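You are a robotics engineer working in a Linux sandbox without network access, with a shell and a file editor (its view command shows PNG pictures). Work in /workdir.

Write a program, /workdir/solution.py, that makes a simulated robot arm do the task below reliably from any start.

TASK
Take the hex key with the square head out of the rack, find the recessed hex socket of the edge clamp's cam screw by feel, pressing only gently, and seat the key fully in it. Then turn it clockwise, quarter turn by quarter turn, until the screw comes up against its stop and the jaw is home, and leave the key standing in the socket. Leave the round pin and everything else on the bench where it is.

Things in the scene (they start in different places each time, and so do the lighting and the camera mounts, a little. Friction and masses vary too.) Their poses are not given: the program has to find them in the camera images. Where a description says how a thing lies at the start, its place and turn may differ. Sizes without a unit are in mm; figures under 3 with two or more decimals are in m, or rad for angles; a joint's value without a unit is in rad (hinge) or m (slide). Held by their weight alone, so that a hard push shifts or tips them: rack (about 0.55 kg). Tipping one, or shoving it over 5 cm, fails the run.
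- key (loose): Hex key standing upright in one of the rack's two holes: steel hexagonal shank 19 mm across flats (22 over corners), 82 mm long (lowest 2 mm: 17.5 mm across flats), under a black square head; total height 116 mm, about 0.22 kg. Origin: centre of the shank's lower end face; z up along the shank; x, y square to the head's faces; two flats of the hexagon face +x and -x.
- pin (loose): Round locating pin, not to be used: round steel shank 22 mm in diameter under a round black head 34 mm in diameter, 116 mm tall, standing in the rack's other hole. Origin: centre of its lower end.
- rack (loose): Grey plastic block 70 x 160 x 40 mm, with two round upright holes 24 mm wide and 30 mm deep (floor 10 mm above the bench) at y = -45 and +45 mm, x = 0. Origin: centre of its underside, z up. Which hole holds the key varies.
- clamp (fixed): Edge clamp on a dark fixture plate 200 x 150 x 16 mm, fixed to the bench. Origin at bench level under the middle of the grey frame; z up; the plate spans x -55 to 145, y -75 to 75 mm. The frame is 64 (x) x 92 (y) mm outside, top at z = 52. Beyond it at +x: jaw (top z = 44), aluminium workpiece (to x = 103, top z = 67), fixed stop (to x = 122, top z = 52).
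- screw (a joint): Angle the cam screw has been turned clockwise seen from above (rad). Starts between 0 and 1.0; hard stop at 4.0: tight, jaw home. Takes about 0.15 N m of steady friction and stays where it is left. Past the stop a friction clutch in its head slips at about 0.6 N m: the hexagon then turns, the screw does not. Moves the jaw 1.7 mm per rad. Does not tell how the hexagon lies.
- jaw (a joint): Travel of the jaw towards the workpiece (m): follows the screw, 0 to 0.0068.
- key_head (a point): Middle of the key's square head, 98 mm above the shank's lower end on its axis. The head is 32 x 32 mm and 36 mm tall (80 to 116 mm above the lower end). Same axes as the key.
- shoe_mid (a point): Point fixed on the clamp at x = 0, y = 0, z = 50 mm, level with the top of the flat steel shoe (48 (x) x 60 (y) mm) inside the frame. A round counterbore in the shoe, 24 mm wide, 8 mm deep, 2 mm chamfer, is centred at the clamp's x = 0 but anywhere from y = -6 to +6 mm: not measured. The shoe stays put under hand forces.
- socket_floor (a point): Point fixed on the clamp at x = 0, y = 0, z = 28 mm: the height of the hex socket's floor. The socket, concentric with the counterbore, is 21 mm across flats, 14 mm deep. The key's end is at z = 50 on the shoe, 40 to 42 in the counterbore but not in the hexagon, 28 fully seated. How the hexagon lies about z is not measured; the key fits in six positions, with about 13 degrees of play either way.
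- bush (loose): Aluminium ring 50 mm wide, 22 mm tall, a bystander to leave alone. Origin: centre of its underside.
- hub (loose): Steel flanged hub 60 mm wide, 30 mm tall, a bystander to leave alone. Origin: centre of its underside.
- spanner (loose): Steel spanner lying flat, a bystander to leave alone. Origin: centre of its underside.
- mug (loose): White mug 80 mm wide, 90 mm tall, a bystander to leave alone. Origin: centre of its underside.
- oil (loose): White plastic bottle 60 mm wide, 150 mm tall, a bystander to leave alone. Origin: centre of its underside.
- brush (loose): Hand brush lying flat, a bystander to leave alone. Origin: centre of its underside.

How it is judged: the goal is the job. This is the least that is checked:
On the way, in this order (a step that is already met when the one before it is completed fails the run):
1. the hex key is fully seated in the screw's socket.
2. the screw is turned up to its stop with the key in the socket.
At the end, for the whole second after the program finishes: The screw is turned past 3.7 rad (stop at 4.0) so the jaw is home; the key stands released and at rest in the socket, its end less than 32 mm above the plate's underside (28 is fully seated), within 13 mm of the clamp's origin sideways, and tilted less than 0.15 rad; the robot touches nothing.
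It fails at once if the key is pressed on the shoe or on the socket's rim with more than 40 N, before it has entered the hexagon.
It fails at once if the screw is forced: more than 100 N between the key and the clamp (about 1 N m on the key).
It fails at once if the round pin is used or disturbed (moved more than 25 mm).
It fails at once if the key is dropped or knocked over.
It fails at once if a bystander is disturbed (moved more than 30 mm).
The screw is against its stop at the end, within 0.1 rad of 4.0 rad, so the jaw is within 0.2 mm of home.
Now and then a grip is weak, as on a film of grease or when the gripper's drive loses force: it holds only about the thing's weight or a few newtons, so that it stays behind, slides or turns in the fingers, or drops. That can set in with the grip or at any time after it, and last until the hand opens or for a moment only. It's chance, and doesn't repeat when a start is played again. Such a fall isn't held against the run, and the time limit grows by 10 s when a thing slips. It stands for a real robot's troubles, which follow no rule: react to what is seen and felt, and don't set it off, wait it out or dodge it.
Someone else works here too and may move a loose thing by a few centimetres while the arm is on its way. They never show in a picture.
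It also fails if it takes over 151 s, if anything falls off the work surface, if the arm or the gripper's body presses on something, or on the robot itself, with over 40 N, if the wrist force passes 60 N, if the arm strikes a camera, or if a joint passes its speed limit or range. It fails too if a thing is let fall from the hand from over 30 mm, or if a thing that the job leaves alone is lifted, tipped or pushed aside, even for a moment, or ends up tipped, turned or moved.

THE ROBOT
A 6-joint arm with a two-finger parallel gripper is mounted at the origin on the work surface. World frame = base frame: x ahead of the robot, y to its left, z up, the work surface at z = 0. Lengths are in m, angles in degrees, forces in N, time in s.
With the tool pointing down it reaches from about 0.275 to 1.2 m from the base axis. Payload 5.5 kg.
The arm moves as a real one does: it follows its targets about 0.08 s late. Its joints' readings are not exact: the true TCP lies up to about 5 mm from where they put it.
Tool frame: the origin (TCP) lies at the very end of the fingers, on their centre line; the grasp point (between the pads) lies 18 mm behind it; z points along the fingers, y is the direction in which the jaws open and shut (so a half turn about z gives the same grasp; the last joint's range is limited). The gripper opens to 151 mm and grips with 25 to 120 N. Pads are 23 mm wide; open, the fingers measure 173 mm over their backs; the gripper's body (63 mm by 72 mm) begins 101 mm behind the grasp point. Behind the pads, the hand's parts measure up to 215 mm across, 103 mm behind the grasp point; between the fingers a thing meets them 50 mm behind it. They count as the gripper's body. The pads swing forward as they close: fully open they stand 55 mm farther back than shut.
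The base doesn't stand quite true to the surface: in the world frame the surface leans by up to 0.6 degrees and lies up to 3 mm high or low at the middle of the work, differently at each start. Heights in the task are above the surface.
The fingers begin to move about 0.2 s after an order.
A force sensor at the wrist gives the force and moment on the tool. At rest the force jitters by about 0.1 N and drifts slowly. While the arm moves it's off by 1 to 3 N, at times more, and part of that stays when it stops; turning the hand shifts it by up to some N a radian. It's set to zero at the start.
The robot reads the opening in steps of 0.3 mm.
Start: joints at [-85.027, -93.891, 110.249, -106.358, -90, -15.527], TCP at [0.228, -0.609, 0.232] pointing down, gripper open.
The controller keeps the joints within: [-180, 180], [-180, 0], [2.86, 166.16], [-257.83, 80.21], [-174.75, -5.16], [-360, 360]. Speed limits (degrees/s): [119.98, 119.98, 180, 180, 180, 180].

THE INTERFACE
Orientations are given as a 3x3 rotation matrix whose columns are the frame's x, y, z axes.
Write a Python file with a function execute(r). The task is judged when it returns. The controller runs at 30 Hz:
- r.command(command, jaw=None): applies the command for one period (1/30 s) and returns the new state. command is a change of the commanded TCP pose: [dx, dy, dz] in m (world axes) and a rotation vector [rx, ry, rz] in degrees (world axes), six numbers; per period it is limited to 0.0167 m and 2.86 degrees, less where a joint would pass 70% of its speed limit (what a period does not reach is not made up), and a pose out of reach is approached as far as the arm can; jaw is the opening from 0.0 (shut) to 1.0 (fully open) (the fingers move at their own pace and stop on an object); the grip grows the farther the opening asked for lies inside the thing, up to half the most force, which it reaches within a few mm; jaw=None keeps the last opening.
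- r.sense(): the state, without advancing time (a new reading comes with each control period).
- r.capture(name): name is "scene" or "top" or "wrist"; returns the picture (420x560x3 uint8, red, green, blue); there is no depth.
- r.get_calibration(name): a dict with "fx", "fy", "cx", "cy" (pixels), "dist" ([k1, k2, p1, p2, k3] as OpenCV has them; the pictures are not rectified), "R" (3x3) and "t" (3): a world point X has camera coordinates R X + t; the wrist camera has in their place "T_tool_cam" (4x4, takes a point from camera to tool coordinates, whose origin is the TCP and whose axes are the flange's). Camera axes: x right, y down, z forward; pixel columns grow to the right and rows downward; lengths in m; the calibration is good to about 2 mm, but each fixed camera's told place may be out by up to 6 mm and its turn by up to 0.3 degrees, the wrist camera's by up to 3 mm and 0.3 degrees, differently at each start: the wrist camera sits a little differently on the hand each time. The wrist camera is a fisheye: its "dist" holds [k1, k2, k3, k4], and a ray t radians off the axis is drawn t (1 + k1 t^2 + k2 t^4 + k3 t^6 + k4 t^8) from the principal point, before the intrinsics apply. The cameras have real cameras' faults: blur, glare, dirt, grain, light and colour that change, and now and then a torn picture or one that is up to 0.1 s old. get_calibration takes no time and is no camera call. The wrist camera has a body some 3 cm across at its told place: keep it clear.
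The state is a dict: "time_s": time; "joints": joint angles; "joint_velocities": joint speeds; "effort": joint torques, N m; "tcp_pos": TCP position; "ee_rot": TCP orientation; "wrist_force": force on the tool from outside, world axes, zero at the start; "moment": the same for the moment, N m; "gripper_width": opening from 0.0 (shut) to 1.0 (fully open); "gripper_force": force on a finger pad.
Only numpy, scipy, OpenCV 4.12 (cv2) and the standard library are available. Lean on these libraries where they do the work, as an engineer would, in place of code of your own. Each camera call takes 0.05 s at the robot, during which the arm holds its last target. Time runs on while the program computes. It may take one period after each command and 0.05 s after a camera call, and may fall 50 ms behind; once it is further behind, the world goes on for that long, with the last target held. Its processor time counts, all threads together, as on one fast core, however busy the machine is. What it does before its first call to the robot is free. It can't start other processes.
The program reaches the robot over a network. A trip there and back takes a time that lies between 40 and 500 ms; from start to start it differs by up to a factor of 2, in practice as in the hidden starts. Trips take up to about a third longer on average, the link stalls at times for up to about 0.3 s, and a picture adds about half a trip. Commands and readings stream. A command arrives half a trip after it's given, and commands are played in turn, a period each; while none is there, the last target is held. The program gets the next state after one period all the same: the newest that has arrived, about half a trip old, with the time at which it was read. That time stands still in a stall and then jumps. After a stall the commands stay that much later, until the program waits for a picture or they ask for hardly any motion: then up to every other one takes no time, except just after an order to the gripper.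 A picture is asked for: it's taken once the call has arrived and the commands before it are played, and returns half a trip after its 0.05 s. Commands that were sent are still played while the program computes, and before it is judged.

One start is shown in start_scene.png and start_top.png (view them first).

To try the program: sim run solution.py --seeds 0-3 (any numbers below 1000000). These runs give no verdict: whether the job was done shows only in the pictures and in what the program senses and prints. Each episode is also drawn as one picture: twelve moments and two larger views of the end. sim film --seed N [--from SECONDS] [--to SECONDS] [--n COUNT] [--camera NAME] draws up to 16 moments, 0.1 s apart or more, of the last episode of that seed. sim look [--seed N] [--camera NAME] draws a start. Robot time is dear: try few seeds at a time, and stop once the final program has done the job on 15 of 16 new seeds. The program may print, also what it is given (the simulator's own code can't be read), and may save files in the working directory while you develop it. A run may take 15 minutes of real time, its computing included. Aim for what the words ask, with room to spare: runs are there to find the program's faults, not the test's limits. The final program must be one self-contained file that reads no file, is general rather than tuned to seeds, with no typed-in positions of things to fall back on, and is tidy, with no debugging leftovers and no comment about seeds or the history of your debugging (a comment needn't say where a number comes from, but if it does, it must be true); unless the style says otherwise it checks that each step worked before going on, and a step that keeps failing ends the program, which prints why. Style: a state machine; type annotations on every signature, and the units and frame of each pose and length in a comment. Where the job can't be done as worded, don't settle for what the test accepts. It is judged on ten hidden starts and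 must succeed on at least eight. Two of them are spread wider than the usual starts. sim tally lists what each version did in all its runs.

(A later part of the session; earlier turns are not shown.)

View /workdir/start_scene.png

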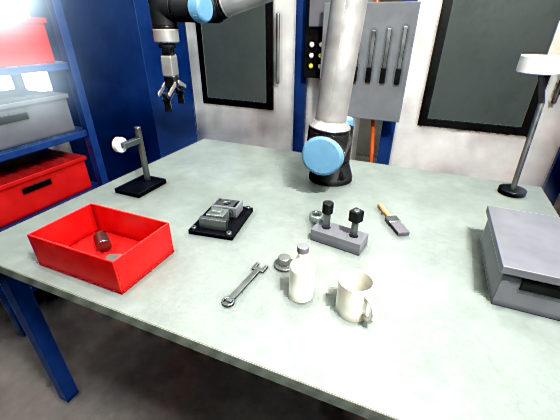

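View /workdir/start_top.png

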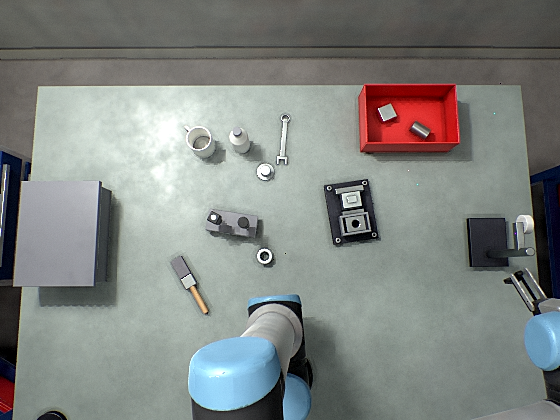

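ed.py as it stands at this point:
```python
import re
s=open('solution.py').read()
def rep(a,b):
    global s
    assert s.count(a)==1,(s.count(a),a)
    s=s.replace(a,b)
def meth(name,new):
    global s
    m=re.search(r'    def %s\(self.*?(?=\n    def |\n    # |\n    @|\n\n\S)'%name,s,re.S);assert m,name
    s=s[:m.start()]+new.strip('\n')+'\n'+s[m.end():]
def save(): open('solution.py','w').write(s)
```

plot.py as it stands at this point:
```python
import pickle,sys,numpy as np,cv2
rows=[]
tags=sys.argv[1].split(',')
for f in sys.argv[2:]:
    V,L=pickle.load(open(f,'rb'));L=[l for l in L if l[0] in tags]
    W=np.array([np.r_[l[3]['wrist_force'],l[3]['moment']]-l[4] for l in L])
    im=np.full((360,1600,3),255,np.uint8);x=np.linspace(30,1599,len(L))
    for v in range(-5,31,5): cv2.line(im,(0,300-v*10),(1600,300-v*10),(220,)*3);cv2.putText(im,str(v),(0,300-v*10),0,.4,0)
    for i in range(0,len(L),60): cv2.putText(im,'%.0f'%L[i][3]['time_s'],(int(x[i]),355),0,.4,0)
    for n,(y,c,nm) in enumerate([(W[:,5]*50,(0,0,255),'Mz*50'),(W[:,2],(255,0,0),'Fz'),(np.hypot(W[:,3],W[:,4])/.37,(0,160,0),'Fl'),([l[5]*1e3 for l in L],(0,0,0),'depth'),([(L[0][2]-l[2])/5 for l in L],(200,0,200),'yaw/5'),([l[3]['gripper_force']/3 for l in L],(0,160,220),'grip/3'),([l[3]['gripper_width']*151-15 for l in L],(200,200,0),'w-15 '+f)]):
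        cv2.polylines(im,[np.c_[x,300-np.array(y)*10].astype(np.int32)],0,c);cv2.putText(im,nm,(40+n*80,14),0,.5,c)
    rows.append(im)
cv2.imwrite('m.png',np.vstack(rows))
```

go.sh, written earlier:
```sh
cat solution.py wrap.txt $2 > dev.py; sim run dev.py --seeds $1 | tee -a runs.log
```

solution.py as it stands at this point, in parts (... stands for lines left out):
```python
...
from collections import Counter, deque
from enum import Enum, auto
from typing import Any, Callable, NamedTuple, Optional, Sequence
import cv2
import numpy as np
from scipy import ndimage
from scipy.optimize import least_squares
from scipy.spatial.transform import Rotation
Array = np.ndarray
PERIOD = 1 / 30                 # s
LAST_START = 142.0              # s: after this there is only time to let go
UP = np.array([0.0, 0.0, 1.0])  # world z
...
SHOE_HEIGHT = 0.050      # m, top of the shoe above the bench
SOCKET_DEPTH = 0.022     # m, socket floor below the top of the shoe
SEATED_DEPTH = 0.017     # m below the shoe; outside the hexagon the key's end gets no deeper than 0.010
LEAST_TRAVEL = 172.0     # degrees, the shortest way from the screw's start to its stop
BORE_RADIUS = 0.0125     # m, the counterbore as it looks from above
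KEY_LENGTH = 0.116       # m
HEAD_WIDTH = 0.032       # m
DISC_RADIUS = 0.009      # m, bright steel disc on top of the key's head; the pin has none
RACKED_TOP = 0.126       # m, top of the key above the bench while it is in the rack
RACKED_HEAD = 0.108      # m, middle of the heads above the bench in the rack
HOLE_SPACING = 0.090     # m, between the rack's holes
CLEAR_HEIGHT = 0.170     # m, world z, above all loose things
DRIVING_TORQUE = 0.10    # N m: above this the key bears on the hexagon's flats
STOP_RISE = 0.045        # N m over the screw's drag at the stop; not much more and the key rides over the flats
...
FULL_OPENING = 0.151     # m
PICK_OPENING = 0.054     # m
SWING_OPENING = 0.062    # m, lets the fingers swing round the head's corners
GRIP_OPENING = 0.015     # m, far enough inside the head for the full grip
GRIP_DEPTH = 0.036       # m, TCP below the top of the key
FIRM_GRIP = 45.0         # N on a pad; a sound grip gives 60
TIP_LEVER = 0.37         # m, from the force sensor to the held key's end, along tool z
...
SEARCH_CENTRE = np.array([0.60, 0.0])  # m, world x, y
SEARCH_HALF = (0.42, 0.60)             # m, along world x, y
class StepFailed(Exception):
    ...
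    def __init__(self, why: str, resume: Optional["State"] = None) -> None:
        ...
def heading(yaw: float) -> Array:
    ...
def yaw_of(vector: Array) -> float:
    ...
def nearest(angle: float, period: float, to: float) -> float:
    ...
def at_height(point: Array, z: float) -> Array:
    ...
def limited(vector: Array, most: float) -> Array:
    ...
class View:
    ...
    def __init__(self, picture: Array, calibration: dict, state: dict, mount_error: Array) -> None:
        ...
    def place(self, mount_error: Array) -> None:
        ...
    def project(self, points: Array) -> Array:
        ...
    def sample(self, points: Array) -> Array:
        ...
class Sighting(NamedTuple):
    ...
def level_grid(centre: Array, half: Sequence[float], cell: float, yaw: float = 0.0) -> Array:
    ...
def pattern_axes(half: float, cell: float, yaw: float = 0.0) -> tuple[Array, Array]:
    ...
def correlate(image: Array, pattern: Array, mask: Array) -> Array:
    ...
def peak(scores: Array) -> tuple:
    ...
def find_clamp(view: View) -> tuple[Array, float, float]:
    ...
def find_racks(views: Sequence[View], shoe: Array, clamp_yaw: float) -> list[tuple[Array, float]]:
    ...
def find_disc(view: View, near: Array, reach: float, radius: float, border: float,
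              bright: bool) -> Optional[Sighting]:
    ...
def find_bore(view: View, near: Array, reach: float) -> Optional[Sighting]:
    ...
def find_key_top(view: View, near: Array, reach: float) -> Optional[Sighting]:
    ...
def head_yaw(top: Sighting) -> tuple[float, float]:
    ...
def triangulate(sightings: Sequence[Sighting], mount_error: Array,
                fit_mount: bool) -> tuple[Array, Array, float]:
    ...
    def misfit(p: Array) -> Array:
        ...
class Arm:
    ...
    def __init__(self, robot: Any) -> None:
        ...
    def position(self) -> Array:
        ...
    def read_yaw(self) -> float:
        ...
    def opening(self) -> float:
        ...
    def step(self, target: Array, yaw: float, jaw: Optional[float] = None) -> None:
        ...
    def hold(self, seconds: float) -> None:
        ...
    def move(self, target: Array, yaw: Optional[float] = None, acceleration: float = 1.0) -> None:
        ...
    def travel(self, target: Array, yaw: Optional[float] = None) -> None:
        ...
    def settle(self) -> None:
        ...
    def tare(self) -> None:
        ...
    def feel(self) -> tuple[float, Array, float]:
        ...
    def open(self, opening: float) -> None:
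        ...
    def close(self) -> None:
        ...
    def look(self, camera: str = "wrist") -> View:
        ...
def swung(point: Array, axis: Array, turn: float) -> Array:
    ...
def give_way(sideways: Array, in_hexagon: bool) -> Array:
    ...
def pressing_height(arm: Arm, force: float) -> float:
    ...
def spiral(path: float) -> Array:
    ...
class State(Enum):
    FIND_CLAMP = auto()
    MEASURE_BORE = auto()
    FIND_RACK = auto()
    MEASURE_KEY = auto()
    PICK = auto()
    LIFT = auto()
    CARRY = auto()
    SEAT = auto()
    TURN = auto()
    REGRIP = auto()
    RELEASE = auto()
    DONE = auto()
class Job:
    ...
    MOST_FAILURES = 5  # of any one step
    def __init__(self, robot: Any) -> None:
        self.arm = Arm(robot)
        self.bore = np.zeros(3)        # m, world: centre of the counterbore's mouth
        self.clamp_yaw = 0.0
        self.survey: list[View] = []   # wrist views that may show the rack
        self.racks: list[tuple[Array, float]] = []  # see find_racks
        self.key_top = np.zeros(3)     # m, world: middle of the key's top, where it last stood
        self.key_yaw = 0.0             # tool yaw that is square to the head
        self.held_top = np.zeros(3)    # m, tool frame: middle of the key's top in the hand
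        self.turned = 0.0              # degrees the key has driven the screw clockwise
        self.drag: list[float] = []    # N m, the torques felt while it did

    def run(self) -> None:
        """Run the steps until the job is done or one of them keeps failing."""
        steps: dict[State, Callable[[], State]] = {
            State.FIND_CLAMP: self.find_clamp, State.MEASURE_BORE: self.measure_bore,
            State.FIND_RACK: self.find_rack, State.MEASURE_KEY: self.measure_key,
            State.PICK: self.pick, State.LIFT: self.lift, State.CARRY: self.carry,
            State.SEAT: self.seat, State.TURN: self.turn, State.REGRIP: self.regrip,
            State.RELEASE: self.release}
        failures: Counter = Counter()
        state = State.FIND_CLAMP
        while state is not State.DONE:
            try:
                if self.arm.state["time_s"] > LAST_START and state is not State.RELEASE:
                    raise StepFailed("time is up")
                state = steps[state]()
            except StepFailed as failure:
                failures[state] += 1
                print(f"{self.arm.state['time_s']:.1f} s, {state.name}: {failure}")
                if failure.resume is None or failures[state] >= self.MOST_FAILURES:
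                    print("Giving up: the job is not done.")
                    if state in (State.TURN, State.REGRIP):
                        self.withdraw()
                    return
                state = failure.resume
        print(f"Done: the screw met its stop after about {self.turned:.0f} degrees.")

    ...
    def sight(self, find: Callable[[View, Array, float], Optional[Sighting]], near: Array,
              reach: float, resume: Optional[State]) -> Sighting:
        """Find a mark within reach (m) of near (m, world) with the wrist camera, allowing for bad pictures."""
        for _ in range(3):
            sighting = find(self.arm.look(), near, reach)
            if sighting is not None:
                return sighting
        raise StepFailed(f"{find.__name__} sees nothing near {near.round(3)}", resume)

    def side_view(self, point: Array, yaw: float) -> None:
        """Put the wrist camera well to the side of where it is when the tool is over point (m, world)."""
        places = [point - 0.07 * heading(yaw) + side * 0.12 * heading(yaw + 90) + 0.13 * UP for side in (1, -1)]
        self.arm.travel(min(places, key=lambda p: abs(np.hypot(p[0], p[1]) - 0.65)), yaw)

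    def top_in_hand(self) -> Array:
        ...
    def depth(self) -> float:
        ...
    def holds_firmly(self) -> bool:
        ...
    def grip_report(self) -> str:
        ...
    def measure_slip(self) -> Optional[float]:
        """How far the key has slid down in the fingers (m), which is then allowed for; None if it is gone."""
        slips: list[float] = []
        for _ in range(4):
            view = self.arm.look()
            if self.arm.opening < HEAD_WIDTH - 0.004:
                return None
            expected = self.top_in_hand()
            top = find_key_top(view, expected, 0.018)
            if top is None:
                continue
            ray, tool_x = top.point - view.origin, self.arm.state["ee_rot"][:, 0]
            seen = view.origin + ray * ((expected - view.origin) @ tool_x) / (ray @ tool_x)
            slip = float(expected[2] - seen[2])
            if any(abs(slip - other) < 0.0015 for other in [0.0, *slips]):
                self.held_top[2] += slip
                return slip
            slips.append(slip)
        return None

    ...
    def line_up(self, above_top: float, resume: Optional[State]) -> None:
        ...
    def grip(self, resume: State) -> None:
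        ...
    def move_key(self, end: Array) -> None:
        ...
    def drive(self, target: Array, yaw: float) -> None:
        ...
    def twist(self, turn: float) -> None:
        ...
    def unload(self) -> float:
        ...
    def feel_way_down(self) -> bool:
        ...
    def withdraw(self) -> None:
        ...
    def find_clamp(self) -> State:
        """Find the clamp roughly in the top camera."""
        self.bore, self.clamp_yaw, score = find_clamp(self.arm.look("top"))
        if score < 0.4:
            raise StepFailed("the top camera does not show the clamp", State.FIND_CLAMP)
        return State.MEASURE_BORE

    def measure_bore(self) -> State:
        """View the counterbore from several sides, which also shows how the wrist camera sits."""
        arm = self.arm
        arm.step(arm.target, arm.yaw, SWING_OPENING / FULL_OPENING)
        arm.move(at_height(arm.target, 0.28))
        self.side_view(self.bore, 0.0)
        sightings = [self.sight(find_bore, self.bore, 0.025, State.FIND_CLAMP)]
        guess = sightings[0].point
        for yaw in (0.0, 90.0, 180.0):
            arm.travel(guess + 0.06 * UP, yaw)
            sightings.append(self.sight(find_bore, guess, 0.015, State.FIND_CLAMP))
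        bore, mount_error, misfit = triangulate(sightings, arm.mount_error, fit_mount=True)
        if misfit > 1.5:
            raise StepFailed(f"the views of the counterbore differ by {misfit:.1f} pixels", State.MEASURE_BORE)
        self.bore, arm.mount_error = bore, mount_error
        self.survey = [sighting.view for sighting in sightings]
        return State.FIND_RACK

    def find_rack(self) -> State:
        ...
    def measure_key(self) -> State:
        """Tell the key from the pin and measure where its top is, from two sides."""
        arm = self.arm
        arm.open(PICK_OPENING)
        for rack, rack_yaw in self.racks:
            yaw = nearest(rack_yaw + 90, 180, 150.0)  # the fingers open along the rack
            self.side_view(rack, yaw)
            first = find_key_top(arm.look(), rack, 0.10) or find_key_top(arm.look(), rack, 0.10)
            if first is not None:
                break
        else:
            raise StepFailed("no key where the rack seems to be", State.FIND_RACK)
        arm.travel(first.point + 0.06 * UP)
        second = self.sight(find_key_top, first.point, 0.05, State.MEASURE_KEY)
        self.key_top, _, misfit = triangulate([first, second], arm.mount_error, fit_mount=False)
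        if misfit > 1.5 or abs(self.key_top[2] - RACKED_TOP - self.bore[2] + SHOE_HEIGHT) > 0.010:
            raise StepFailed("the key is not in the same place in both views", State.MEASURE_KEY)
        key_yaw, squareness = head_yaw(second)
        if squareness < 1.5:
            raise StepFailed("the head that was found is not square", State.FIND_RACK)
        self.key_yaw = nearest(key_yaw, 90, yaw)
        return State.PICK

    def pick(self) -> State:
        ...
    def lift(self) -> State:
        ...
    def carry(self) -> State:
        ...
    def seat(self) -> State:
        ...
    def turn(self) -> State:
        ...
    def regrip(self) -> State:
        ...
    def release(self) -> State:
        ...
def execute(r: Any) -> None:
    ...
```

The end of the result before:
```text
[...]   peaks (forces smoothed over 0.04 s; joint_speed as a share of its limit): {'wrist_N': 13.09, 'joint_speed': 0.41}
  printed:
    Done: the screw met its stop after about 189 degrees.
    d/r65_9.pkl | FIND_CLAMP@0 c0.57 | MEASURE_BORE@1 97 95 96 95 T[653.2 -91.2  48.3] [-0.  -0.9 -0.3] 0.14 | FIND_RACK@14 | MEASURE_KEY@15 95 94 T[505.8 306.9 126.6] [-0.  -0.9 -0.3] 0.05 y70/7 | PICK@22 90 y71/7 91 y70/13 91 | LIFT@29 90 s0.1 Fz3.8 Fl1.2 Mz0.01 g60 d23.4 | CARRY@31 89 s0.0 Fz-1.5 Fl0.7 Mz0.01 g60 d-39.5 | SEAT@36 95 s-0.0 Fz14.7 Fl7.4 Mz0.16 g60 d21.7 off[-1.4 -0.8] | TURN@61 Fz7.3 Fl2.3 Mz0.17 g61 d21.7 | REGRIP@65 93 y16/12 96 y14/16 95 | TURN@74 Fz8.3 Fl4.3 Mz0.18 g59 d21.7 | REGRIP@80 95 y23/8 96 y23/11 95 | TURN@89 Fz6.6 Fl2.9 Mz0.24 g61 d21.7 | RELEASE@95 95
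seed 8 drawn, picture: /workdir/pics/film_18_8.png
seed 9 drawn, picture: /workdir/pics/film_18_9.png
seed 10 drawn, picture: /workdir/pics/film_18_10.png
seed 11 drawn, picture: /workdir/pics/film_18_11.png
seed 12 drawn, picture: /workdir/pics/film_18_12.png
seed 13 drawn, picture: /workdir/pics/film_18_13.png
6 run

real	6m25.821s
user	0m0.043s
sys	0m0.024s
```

```bash
cd /workdir; cat > e3.py <<'E'
from ed import *
rep('''        self.arm.travel(min(places, key=lambda p: abs(np.hypot(p[0], p[1]) - 0.65)), yaw)''','''        place = min(places, key=lambda p: abs(np.hypot(p[0], p[1]) - 0.65))  # m, world: the easier to reach
        self.arm.travel(at_height(place * max(1.0, 0.38 / np.hypot(place[0], place[1])), place[2]), yaw)''')
save()
E
python3 e3.py
cat > inj.txt <<'E'
def _inject(j,R):
    cmd=R.command;S=dict(n=0,tag='',done=set(),k=0)
    def once(k):
        if k in S['done']: return False
        S['done'].add(k);print('inject',k,round(j.arm.state['time_s'],1));return True
    def c(x,jaw=None):
        S['n']=S['n']+1 if R.tag==S['tag'] else 0;S['tag']=R.tag;t,n=R.tag,S['n']
        case={3:0,10:1,25:2}.get(int(-j.bore[1]*100+.01),0 if j.bore[1]>-.06 else 1)
        if case==0:
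            if t=='pick' and n==0 and once('moved'): j.key_top=j.key_top+[.02,.02,0]
            if t=='lift' and once('stay'): jaw=32.6/151
            if t=='seat' and j.depth()>-.001 and once('weakseat'): jaw=31.9/151
        if case==1:
            if t=='carry' and n==0 and once('droprack'): jaw=32.6/151
            if t=='carry' and n==25 and once('shut'): jaw=.1
        if case==2:
            if t=='carry' and n==40 and once('weakcarry'): jaw=31.9/151
        return cmd(x,jaw=jaw)
    R.command=c
E
cat > rk.py <<'E'
import sys,pickle
from solution import *
for f in sys.argv[1:]:
    V,L=pickle.load(open(f,'rb'));b=L[-1][6];me=V[-1][3]
    _,cy,_=find_clamp(View(*V[0][:3],me))
    R=find_racks([View(*v[:3],me) for v in V if v[4] in('measure_bore','find_rack')],b,cy)
    k=[l for l in L if l[0]=='lift'][0]
    print(f,cy,R[0][0].round(2),R[0][1],'key along/across',[round(1e3*(k[1]-R[0][0])@heading(R[0][1]+a)) for a in(0,90)],'relyaw',round((k[2]-R[0][1])%180-90))
E
python3 rk.py d/r*.pkl old/*.pkl; mv d/r*.pkl old; sh go.sh 8-10 inj.txt; python3 plot.py lift,carry,seat,turn d/r*.pkl
```

View /workdir/m.png

```text
d/r36_25.pkl -18.0 [0.46 0.17 0.13] 84.0 key along/across [55, -6] relyaw -15
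d/r45_10.pkl 12.0 [0.64 0.09 0.13] 66.0 key along/across [-38, 3] relyaw 15
d/r49_25.pkl -18.0 [0.52 0.13 0.13] 84.0 key along/across [38, 8] relyaw 15
d/r49_3.pkl 12.0 [0.5  0.22 0.13] 96.0 key along/across [-39, -5] relyaw 14
d/r51_13.pkl -12.0 [0.37 0.36 0.13] 66.0 key along/across [-45, 5] relyaw -8
d/r65_9.pkl -12.0 [0.48 0.26 0.13] 54.0 key along/across [51, 10] relyaw 16
old/r46_10.pkl -6.0 [0.5  0.25 0.13] 90.0 key along/across [41, -4] relyaw 10
old/r46_2.pkl -12.0 [0.6  0.17 0.13] 66.0 key along/across [50, -7] relyaw 0
old/r49_22.pkl -12.0 [0.41 0.12 0.13] 114.0 key along/across [56, 0] relyaw 13
old/r51_12.pkl -18.0 [0.51 0.16 0.13] 90.0 key along/across [52, -1] relyaw -2
old/r52_29.pkl 0.0 [0.51 0.19 0.13] 90.0 key along/across [-40, -3] relyaw 9
old/r54_24.pkl -18.0 [0.59 0.24 0.13] 114.0 key along/across [-39, -9] relyaw 23
seed 8: ran (117.43 s, 1.54 s of it while the program computed)
  peaks (forces smoothed over 0.04 s; joint_speed as a share of its limit): {'wrist_N': 7.22, 'joint_speed': 0.41}
  printed:
    inject moved 19.8
    23.2 s, PICK: find_key_top sees nothing near [0.5 0.2 0.1]
    33.5 s, PICK: the grip is poor: 8 N at 31.9 mm
    inject stay 39.8
    42.5 s, LIFT: the key is not held fast: 0 N at 32.7 mm
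    inject weakseat 57.6
    Done: the screw met its stop after about 219 degrees.
    d/r49_3.pkl | FIND_CLAMP@0 c0.71 | MEASURE_BORE@1 94 94 96 97 T[494.9 -39.7  49.3] [ 0.5  0.8 -0.1] 0.15 | FIND_RACK@13 | MEASURE_KEY@14 95 97 T[509.2 185.4 125.3] [ 0.5  0.8 -0.1] 0.26 y20/9 | PICK@20 - - - | MEASURE_KEY@23 95 97 T[509.3 185.4 125.4] [ 0.5  0.8 -0.1] 0.24 y20/9 | PICK@28 96 y20/11 95 y20/12 95 | PICK@33 95 y20/12 95 y20/15 95 | LIFT@40 90 90 s15.6 Fz5.4 Fl0.7 Mz0.01 g0 d40.9 | PICK@43 95 y20/13 95 y20/13 95 | LIFT@49 94 s0.0 Fz5.1 Fl1.0 Mz0.02 g60 d25.5 | CARRY@50 92 s0.1 Fz-0.8 Fl0.7 Mz0.01 g60 d-33.8 | SEAT@55 90 s-0.7 Fz9.6 Fl4.0 Mz0.17 g4 d21.5 off[-1.  -0.4] | REGRIP@74 93 y74/8 90 | TURN@79 Fz6.9 Fl2.8 Mz0.17 g60 d21.4 | REGRIP@83 94 y80/9 90 | TURN@90 Fz7.3 Fl2.1 Mz0.18 g60 d21.4 | REGRIP@95 95 y87/10 92 | TURN@102 Fz6.4 Fl2.5 Mz0.25 g60 d21.4 | RELEASE@113 94
seed 9: ran (100.36 s, 1.35 s of it while the program computed)
  peaks (forces smoothed over 0.04 s; joint_speed as a share of its limit): {'wrist_N': 11.59, 'joint_speed': 0.41}
  printed:
    inject droprack 27.1
    inject shut 28.0
    31.5 s, CARRY: the key has dropped from the hand; looking for it in the rack
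    Done: the screw met its stop after about 190 degrees.
    d/r45_10.pkl | FIND_CLAMP@0 c0.62 | MEASURE_BORE@1 96 94 96 96 T[ 454.4 -100.3   49.2] [-0.5 -0.6 -0.1] 0.22 | FIND_RACK@13 | MEASURE_KEY@14 96 94 T[625.8  58.3 125. ] [-0.5 -0.6 -0.1] 0.09 y81/8 | PICK@19 95 y81/15 95 y81/21 93 | LIFT@26 93 s0.0 Fz3.5 Fl1.4 Mz0.01 g60 d25.9 | CARRY@27 s-- Fz2.2 Fl0.5 Mz0.01 g0 d-40.0 | MEASURE_KEY@32 95 94 T[625.6  59.6 125.2] [-0.5 -0.6 -0.1] 0.08 y79/9 | PICK@37 95 y79/14 95 y79/22 93 | LIFT@43 93 s0.0 Fz3.7 Fl1.3 Mz0.01 g60 d25.7 | CARRY@44 90 s0.0 Fz0.3 Fl0.8 Mz0.01 g60 d-38.3 | SEAT@49 91 s-0.1 Fz14.3 Fl5.3 Mz0.16 g60 d20.5 off[-1.5 -0. ] | TURN@66 Fz7.9 Fl2.1 Mz0.17 g61 d20.4 | REGRIP@71 92 y87/7 89 | TURN@78 Fz6.5 Fl2.1 Mz0.17 g60 d20.4 | REGRIP@83 91 y5/12 90 | TURN@90 Fz6.6 Fl2.1 Mz0.23 g60 d20.4 | RELEASE@96 94
seed 10: ran (124.21 s, 1.33 s of it while the program computed)
  peaks (forces smoothed over 0.04 s; joint_speed as a share of its limit): {'wrist_N': 9.54, 'joint_speed': 0.41}
  printed:
    inject weakcarry 30.9
    78.9 s, TURN: the grip has weakened: 30 N at 31.4 mm
    98.6 s, TURN: the grip has weakened: 32 N at 31.1 mm
    Done: the screw met its stop after about 232 degrees.
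    d/r49_25.pkl | FIND_CLAMP@0 c0.54 | MEASURE_BORE@1 97 95 96 95 T[ 491.9 -254.3   47.9] [ 1.5  2.5 -0.3] 0.20 | FIND_RACK@13 | MEASURE_KEY@15 96 95 T[515.5 169.9 125.5] [ 1.5  2.5 -0.3] 0.22 y9/9 | PICK@21 93 y9/12 95 y9/11 94 | LIFT@28 92 s0.0 Fz3.3 Fl1.3 Mz0.01 g60 d24.0 | CARRY@30 92 s-0.2 Fz-0.2 Fl2.2 Mz0.02 g4 d-40.0 | SEAT@35 93 s-0.3 Fz10.9 Fl2.8 Mz0.17 g4 d21.8 off[-1.2 -1.6] | REGRIP@59 93 y46/10 93 | TURN@67 Fz6.8 Fl2.8 Mz0.17 g61 d21.7 | REGRIP@71 92 y54/9 91 | TURN@79 Fz7.2 Fl4.3 Mz0.01 g30 d21.9 | REGRIP@79 92 y53/10 93 | TURN@85 Fz6.0 Fl4.7 Mz0.17 g60 d21.7 | REGRIP@90 92 y61/10 90 | TURN@97 Fz7.9 Fl3.9 Mz0.05 g32 d21.8 | REGRIP@99 91 y60/8 90 | TURN@105 Fz8.0 Fl4.1 Mz0.25 g60 d21.7 | RELEASE@120 94
seed 8 drawn, picture: /workdir/pics/film_21_8.png
seed 9 drawn, picture: /workdir/pics/film_21_9.png
seed 10 drawn, picture: /workdir/pics/film_21_10.png
3 run
```

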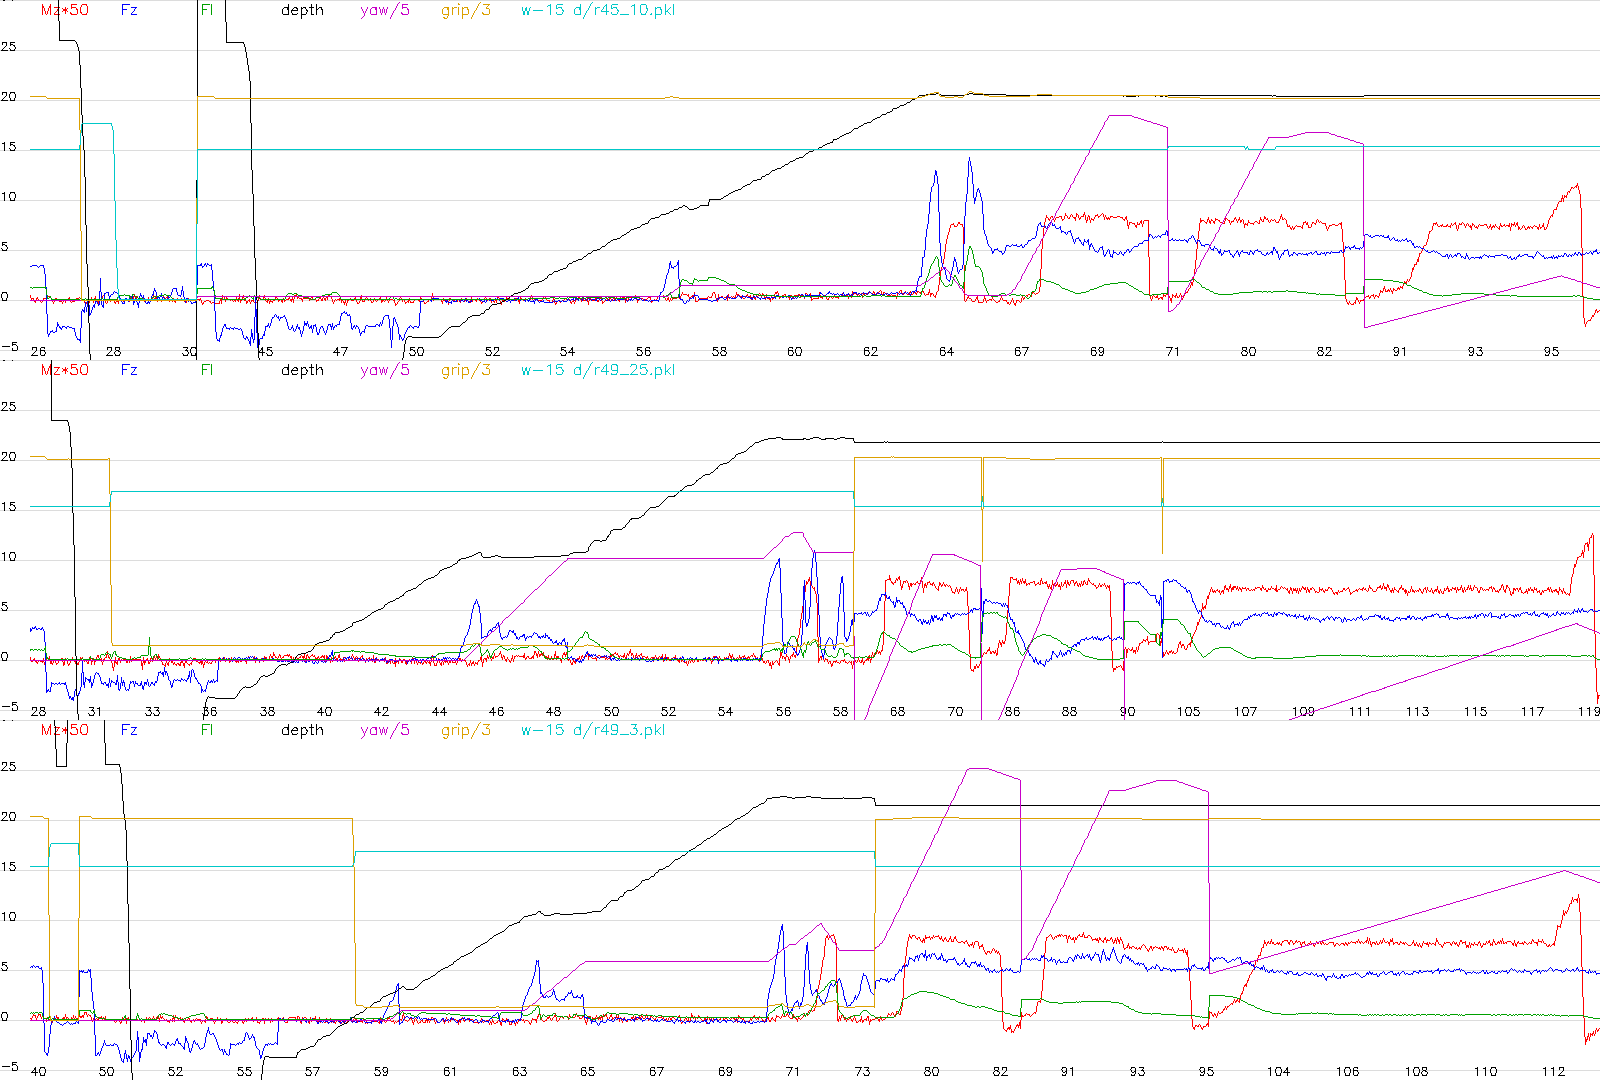

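```bash
cd /workdir; mv d/r*.pkl old; cat > fp.py <<'E'
import sys,pickle,solution as S
from solution import *
keep={};c0=S.correlate
def c(i,p,m): keep['i']=i;keep['s']=c0(i,p,m);return keep['s']
S.correlate=c;T=[]
for f in sys.argv[1:]:
    V,L=pickle.load(open(f,'rb'));me=V[-1][3];k=at_height([l for l in L if l[0]=='lift'][0][1],.126)
    v=View(*[v for v in V if v[4]=='measure_key'][0][:3],me)
    t=find_key_top(v,k,.17);s=keep['s'].copy();p=peak(s);cv2.circle(s,(int(p[1]),int(p[0])),12,0,-1);q=peak(s)
    im=keep['i'].clip(0,255).astype(np.uint8);r=np.hypot(*(np.indices(im.shape)-np.array(p)[:,None,None]))
    print(f,round(t.score,2),round(np.linalg.norm(t.point-k),3),'second',s.max().round(2),'disc/ring',int(im[r<8].mean()),int(im[(r>10)&(r<15)].mean()))
    cv2.circle(im,(int(q[1]),int(q[0])),18,255);T.append(im)
while len(T)%4: T.append(T[0]*0)
cv2.imwrite('m.png',np.vstack([np.hstack(T[i:i+4]) for i in range(0,len(T),4)]))
E
python3 fp.py old/*.pkl
```

View /workdir/m.png

```text
old/r36_25.pkl 0.97 0.0 second 0.63 disc/ring 196 66
old/r45_10.pkl 0.96 0.001 second 0.64 disc/ring 150 59
old/r46_10.pkl 0.95 0.002 second 0.67 disc/ring 141 64
old/r46_2.pkl 0.97 0.001 second 0.67 disc/ring 151 63
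old/r49_22.pkl 0.96 0.0 second 0.53 disc/ring 241 81
old/r49_25.pkl 0.97 0.001 second 0.58 disc/ring 155 60
old/r49_3.pkl 0.95 0.001 second 0.73 disc/ring 172 69
old/r51_12.pkl 0.85 0.0 second 0.73 disc/ring 120 75
old/r51_13.pkl 0.97 0.001 second 0.6 disc/ring 104 25
old/r52_29.pkl 0.95 0.002 second 0.6 disc/ring 91 32
old/r54_24.pkl 0.97 0.001 second 0.64 disc/ring 165 63
old/r65_9.pkl 0.95 0.0 second 0.58 disc/ring 146 49
```

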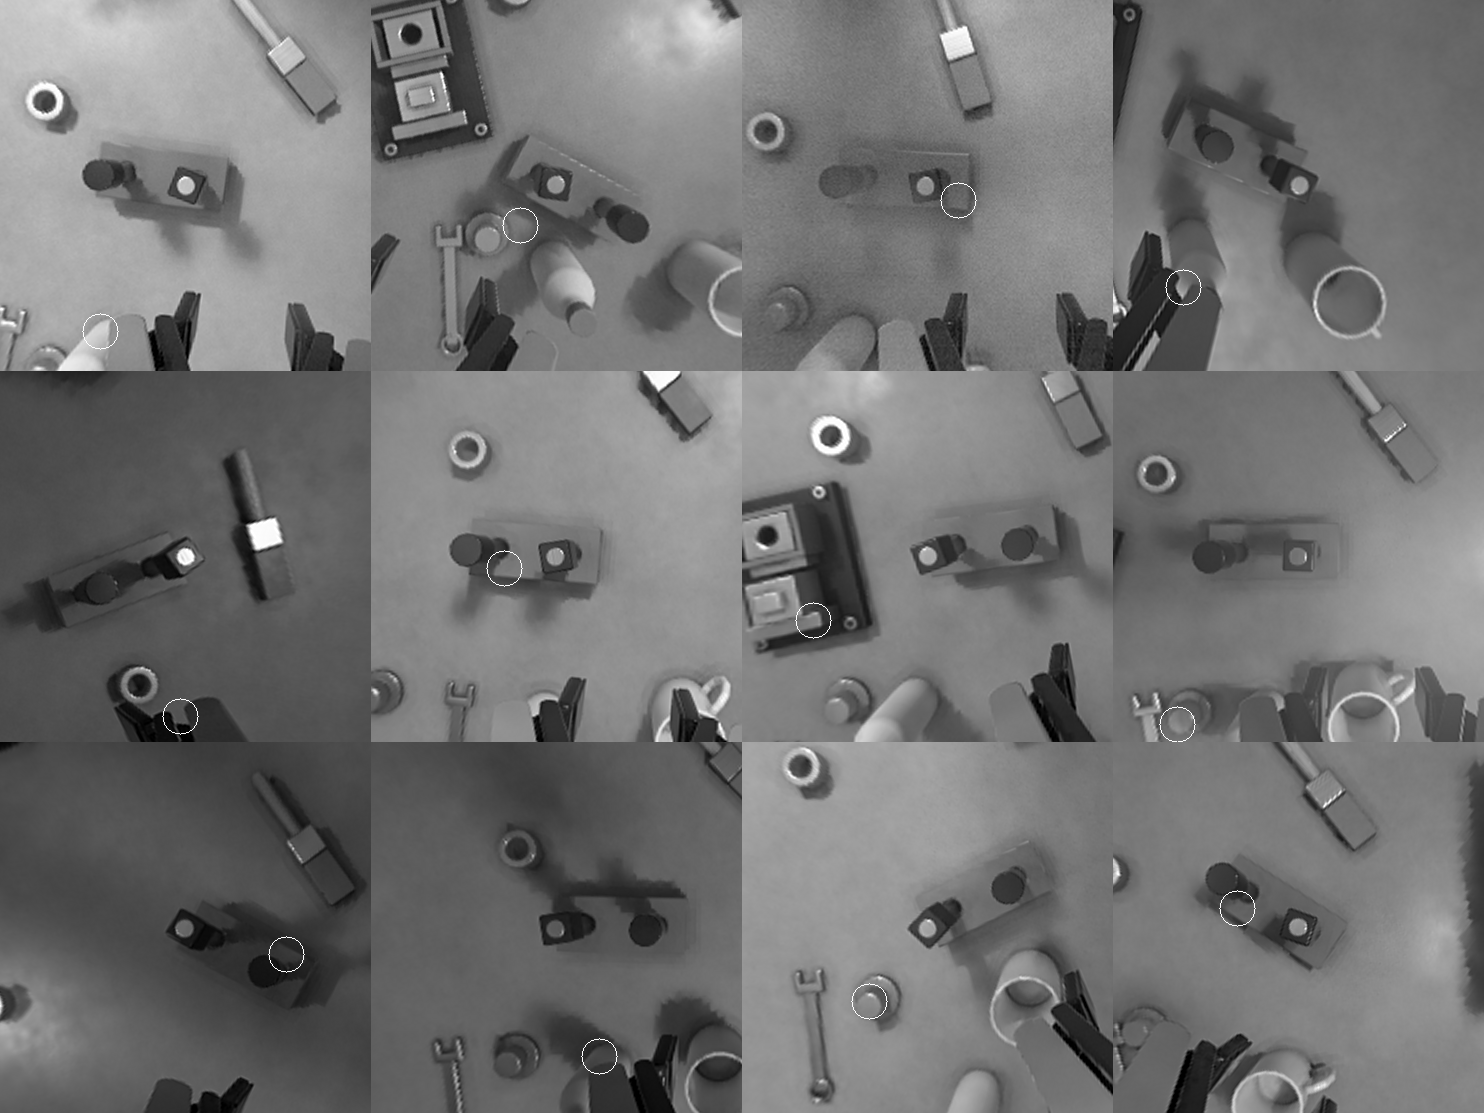

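```bash
cd /workdir; cat > e4.py <<'E'
from ed import *
rep("        failures: Counter = Counter()\n","")
rep("                failures[state] += 1","                self.failures[state] += 1")
rep("or failures[state] >=","or self.failures[state] >=")
rep("        self.arm = Arm(robot)\n","        self.arm = Arm(robot)\n        self.failures: Counter = Counter()  # by state\n")
rep('''        self.side_view(self.bore, 0.0)
''','''        first_yaw = 45.0 * (self.failures[State.MEASURE_BORE] % 3)  # a retry sees it in other light
        self.side_view(self.bore, first_yaw)
''')
rep("arm.travel(guess + 0.06 * UP, yaw)","arm.travel(guess + 0.06 * UP, first_yaw + yaw)")
rep("guess = sightings[0].point","guess = sightings[0].point  # m, world")
rep('''        for rack, rack_yaw in self.racks:
            yaw = nearest(rack_yaw + 90, 180, 150.0)''','''        side = 0.0 if self.failures[State.MEASURE_KEY] % 2 else 180.0  # a retry sees it in other light
        for rack, rack_yaw in self.racks:
            yaw = nearest(rack_yaw + 90, 180, side)''')
rep("find_key_top(arm.look(), rack, 0.10) or find_key_top(arm.look(), rack, 0.10)","find_key_top(arm.look(), rack, 0.12) or find_key_top(arm.look(), rack, 0.12)")
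rep('''        """How far the key has slid down in the fingers (m), which is then allowed for; None if it is gone."""''','''        """How far the key is seen to have slid down in the fingers (m), which is then allowed for.

        None if the fingers have closed on nothing.
        """''')
rep('''            slips.append(slip)
        return None''','''            slips.append(slip)
        return 0.0''')
rep('''f"{find.__name__} sees nothing near {near.round(3)}"''','''f"the wrist camera does not show the part expected at {near.round(3)} m"''')
save()
E
python3 e4.py; awk 'length>120' solution.py; md5sum solution.py; sim run solution.py --seeds 100-107
```

```text
dff5baa53a6781946d22e190830db2ba  solution.py
seed 100: ran (103.03 s, 1.23 s of it while the program computed)
  peaks (forces smoothed over 0.04 s; joint_speed as a share of its limit): {'wrist_N': 12.04, 'joint_speed': 0.41}
  printed:
    25.6 s, PICK: the grip is poor: 14 N at 31.6 mm
    Done: the screw met its stop after about 209 degrees.
seed 101: ran (92.04 s, 1.03 s of it while the program computed)
  peaks (forces smoothed over 0.04 s; joint_speed as a share of its limit): {'wrist_N': 10.09, 'joint_speed': 0.41}
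  printed:
    Done: the screw met its stop after about 187 degrees.
seed 102: ran (104.79 s, 1.38 s of it while the program computed)
  peaks (forces smoothed over 0.04 s; joint_speed as a share of its limit): {'wrist_N': 13.63, 'joint_speed': 0.41}
  printed:
    0.6 s, FIND_CLAMP: the top camera does not show the clamp
    Done: the screw met its stop after about 224 degrees.
seed 103: ran (92.61 s, 1.03 s of it while the program computed)
  peaks (forces smoothed over 0.04 s; joint_speed as a share of its limit): {'wrist_N': 9.9, 'joint_speed': 0.41}
  printed:
    Done: the screw met its stop after about 236 degrees.
seed 104: ran (104.97 s, 1.2 s of it while the program computed)
  peaks (forces smoothed over 0.04 s; joint_speed as a share of its limit): {'wrist_N': 9.9, 'joint_speed': 0.41}
  printed:
    73.0 s, REGRIP: the grip is poor: 12 N at 31.6 mm
    Done: the screw met its stop after about 198 degrees.
seed 105: ran (89.14 s, 1.19 s of it while the program computed)
  peaks (forces smoothed over 0.04 s; joint_speed as a share of its limit): {'wrist_N': 11.62, 'joint_speed': 0.41}
  printed:
    Done: the screw met its stop after about 216 degrees.
seed 106: ran (102.83 s, 1.02 s of it while the program computed)
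  peaks (forces smoothed over 0.04 s; joint_speed as a share of its limit): {'wrist_N': 9.88, 'joint_speed': 0.41}
  printed:
    Done: the screw met its stop after about 234 degrees.
seed 107: ran (87.35 s, 0.97 s of it while the program computed)
  peaks (forces smoothed over 0.04 s; joint_speed as a share of its limit): {'wrist_N': 10.59, 'joint_speed': 0.41}
  printed:
    Done: the screw met its stop after about 207 degrees.
seed 100 drawn, picture: /workdir/pics/film_29_100.png
seed 101 drawn, picture: /workdir/pics/film_29_101.png
seed 102 drawn, picture: /workdir/pics/film_29_102.png
seed 103 drawn, picture: /workdir/pics/film_29_103.png
seed 104 drawn, picture: /workdir/pics/film_29_104.png
seed 105 drawn, picture: /workdir/pics/film_29_105.png
seed 106 drawn, picture: /workdir/pics/film_29_106.png
seed 107 drawn, picture: /workdir/pics/film_29_107.png
8 run
```

```bash
cd /workdir; cat solution.py > p3.py; cat >> p3.py <<'E'
def execute(r):
    import pickle
    a=Arm(r);V=[]
    for i in range(4):
        v=a.look('top');print(find_clamp(v));V.append(v.grey)
    cv2.imwrite('t102.png',cv2.resize(np.hstack(V[:2]),None,fx=1.5,fy=1.5).astype(np.uint8))
    pickle.dump((V,v.calibration),open('t102.pkl','wb'))
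E
sim run p3.py --seeds 102
cat > ends.py <<'E'
import sys,cv2,numpy as np
I=[cv2.resize(cv2.imread(f)[675:],None,fx=.8,fy=.8,interpolation=cv2.INTER_AREA) for f in sys.argv[1:]]
cv2.imwrite('m.png',np.vstack([np.hstack(I[i:i+2]) for i in range(0,len(I),2)]))
E
python3 ends.py pics/film_29_*
```

View /workdir/t102.png

View /workdir/m.png

```text
seed 102: ran (6.39 s, 1.81 s of it while the program computed)
  peaks (forces smoothed over 0.04 s; joint_speed as a share of its limit): {'wrist_N': 0.04, 'joint_speed': 0.0}
  printed:
    (array([ 0.47524651, -0.14729622,  0.05      ]), -6.0, 0.39592960476875305)
    (array([ 0.47524651, -0.14729622,  0.05      ]), -6.0, 0.40796446800231934)
    (array([ 0.47524651, -0.14729622,  0.05      ]), -6.0, 0.41172289848327637)
    (array([ 0.47524651, -0.14729622,  0.05      ]), -6.0, 0.40776780247688293)
1 run
```

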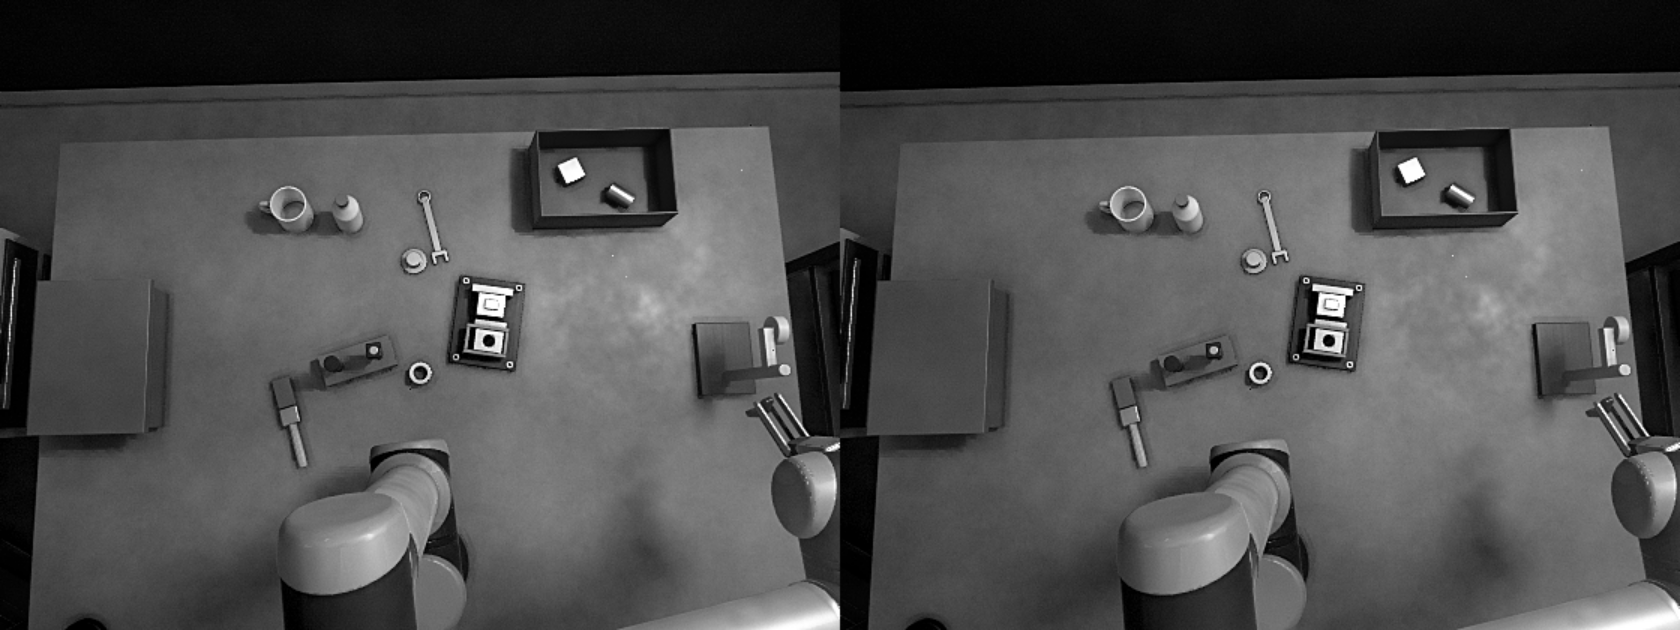

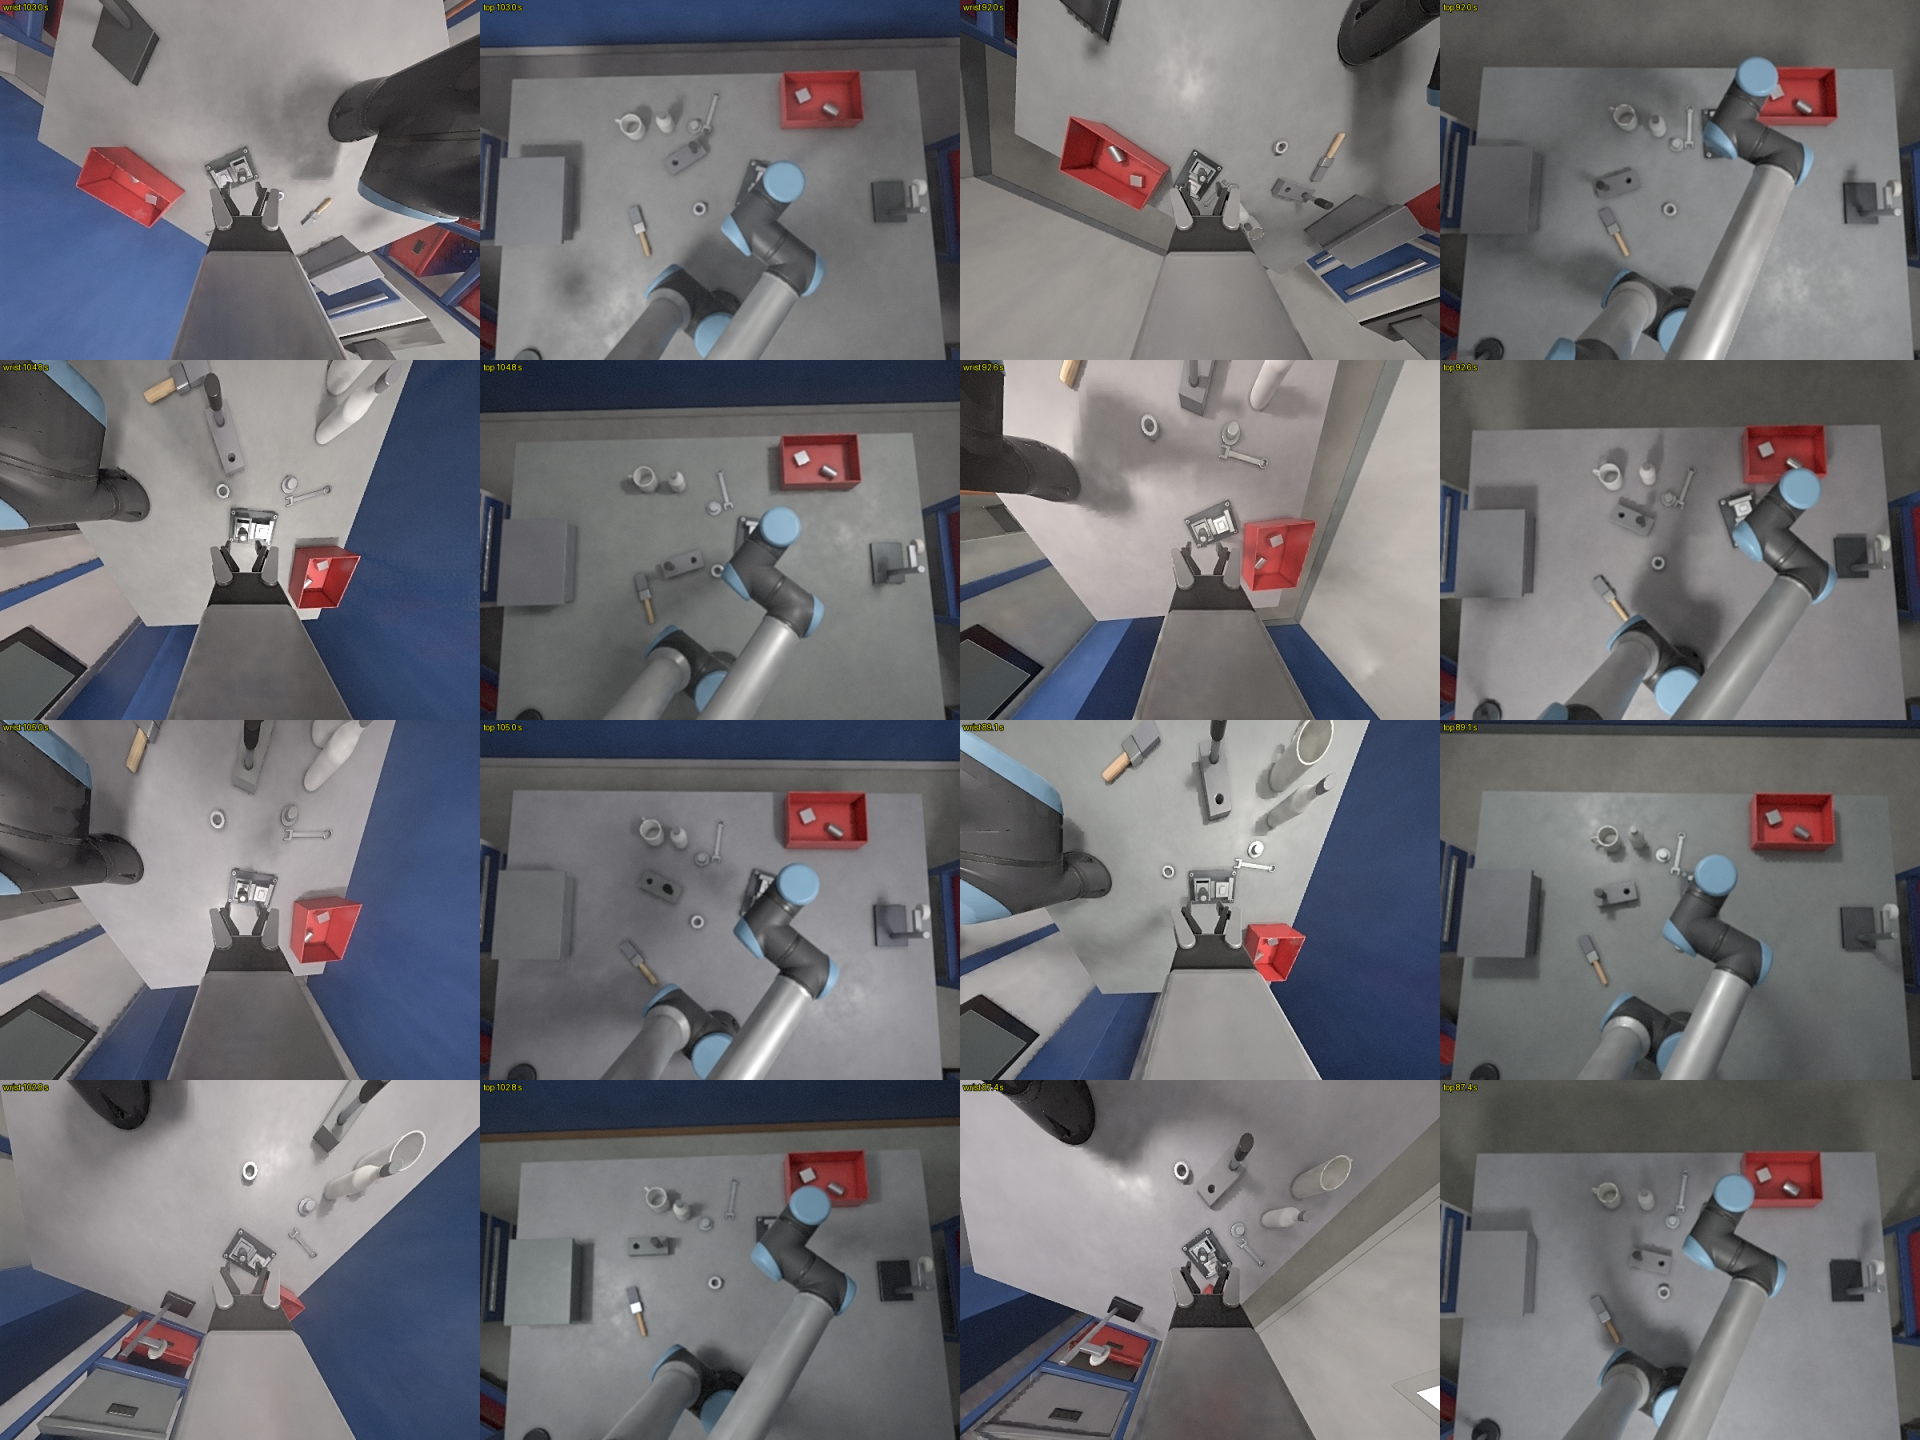

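```bash
cd /workdir; cat > ct.py <<'E'
import pickle,glob
from solution import *
Vs=[View(*pickle.load(open(f,'rb'))[0][0][:3],np.zeros(6)) for f in sorted(glob.glob('old/*.pkl'))]
G,cal=pickle.load(open('t102.pkl','rb'));Vs.append(View(np.dstack([G[0]]*3).astype(np.uint8),cal,None,0))
for f in('start_top.png','pics/look_1.png','pics/look_2.png'): Vs.append(View(cv2.imread(f)[...,::-1].copy(),cal,None,0))
def run(view,z,sig,hp):
    cell=.004;grid=level_grid(at_height(SEARCH_CENTRE,z),SEARCH_HALF,cell)
    im=np.log(view.sample(grid).clip(0)+20);f=lambda a:ndimage.gaussian_filter(a,sig)-(ndimage.gaussian_filter(a,hp) if hp else 0)
    im=f(im);C=[]
    for yaw in range(-180,180,6):
        x,y=pattern_axes(.14,cell,yaw);x=x+.045
        plate=(abs(x-.045)<.1)&(abs(y)<.075)
        metal=(((abs(x)<.032)&(abs(y)<.046))|((abs(x-.068)<.036)&(abs(y)<.03))|((abs(x-.112)<.01)&(abs(y)<.045)))&(np.hypot(x,y)>BORE_RADIUS)
        s=correlate(im,f((~plate|metal)*1.),(abs(x-.045)<.112)&(abs(y)<.087));C.append((s,grid-.045*heading(yaw)))
    s,g=max(C,key=lambda c:c[0].max());p=g[peak(s)]
    return '%d/%d'%(100*s.max(),100*max(s[np.linalg.norm(g-p,axis=2)>.03].max() for s,g in C))
for a in[(.05,0,0),(.03,0,0),(.03,1.3,0),(.03,1.3,6),(.03,2,6),(.03,1.5,4)]: print(a,*[run(v,*a) for v in Vs])
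E
python3 ct.py
```

```text
(0.05, 0, 0) 50/40 62/49 63/51 60/46 62/48 54/42 71/57 66/52 52/40 58/47 57/45 57/45 39/34 55/44 60/45 49/39
(0.03, 0, 0) 51/40 60/47 60/51 58/45 58/47 52/41 69/56 66/52 51/39 57/46 55/44 57/45 38/32 53/43 55/42 48/35
(0.03, 1.3, 0) 64/52 83/67 76/66 70/56 79/65 74/59 85/71 86/69 67/55 78/63 75/60 78/63 53/42 73/57 77/61 70/54
(0.03, 1.3, 6) 69/54 81/60 77/62 75/55 76/58 72/53 83/64 83/63 72/53 74/58 73/55 74/56 59/45 74/54 73/52 68/48
(0.03, 2, 6) 74/59 87/66 83/67 80/60 82/64 79/59 88/69 88/68 79/60 81/63 80/60 81/63 68/49 81/59 80/59 76/54
(0.03, 1.5, 4) 65/50 78/56 73/57 72/50 71/53 67/48 79/59 80/59 67/47 69/53 69/50 68/50 53/41 70/49 68/46 63/43
```

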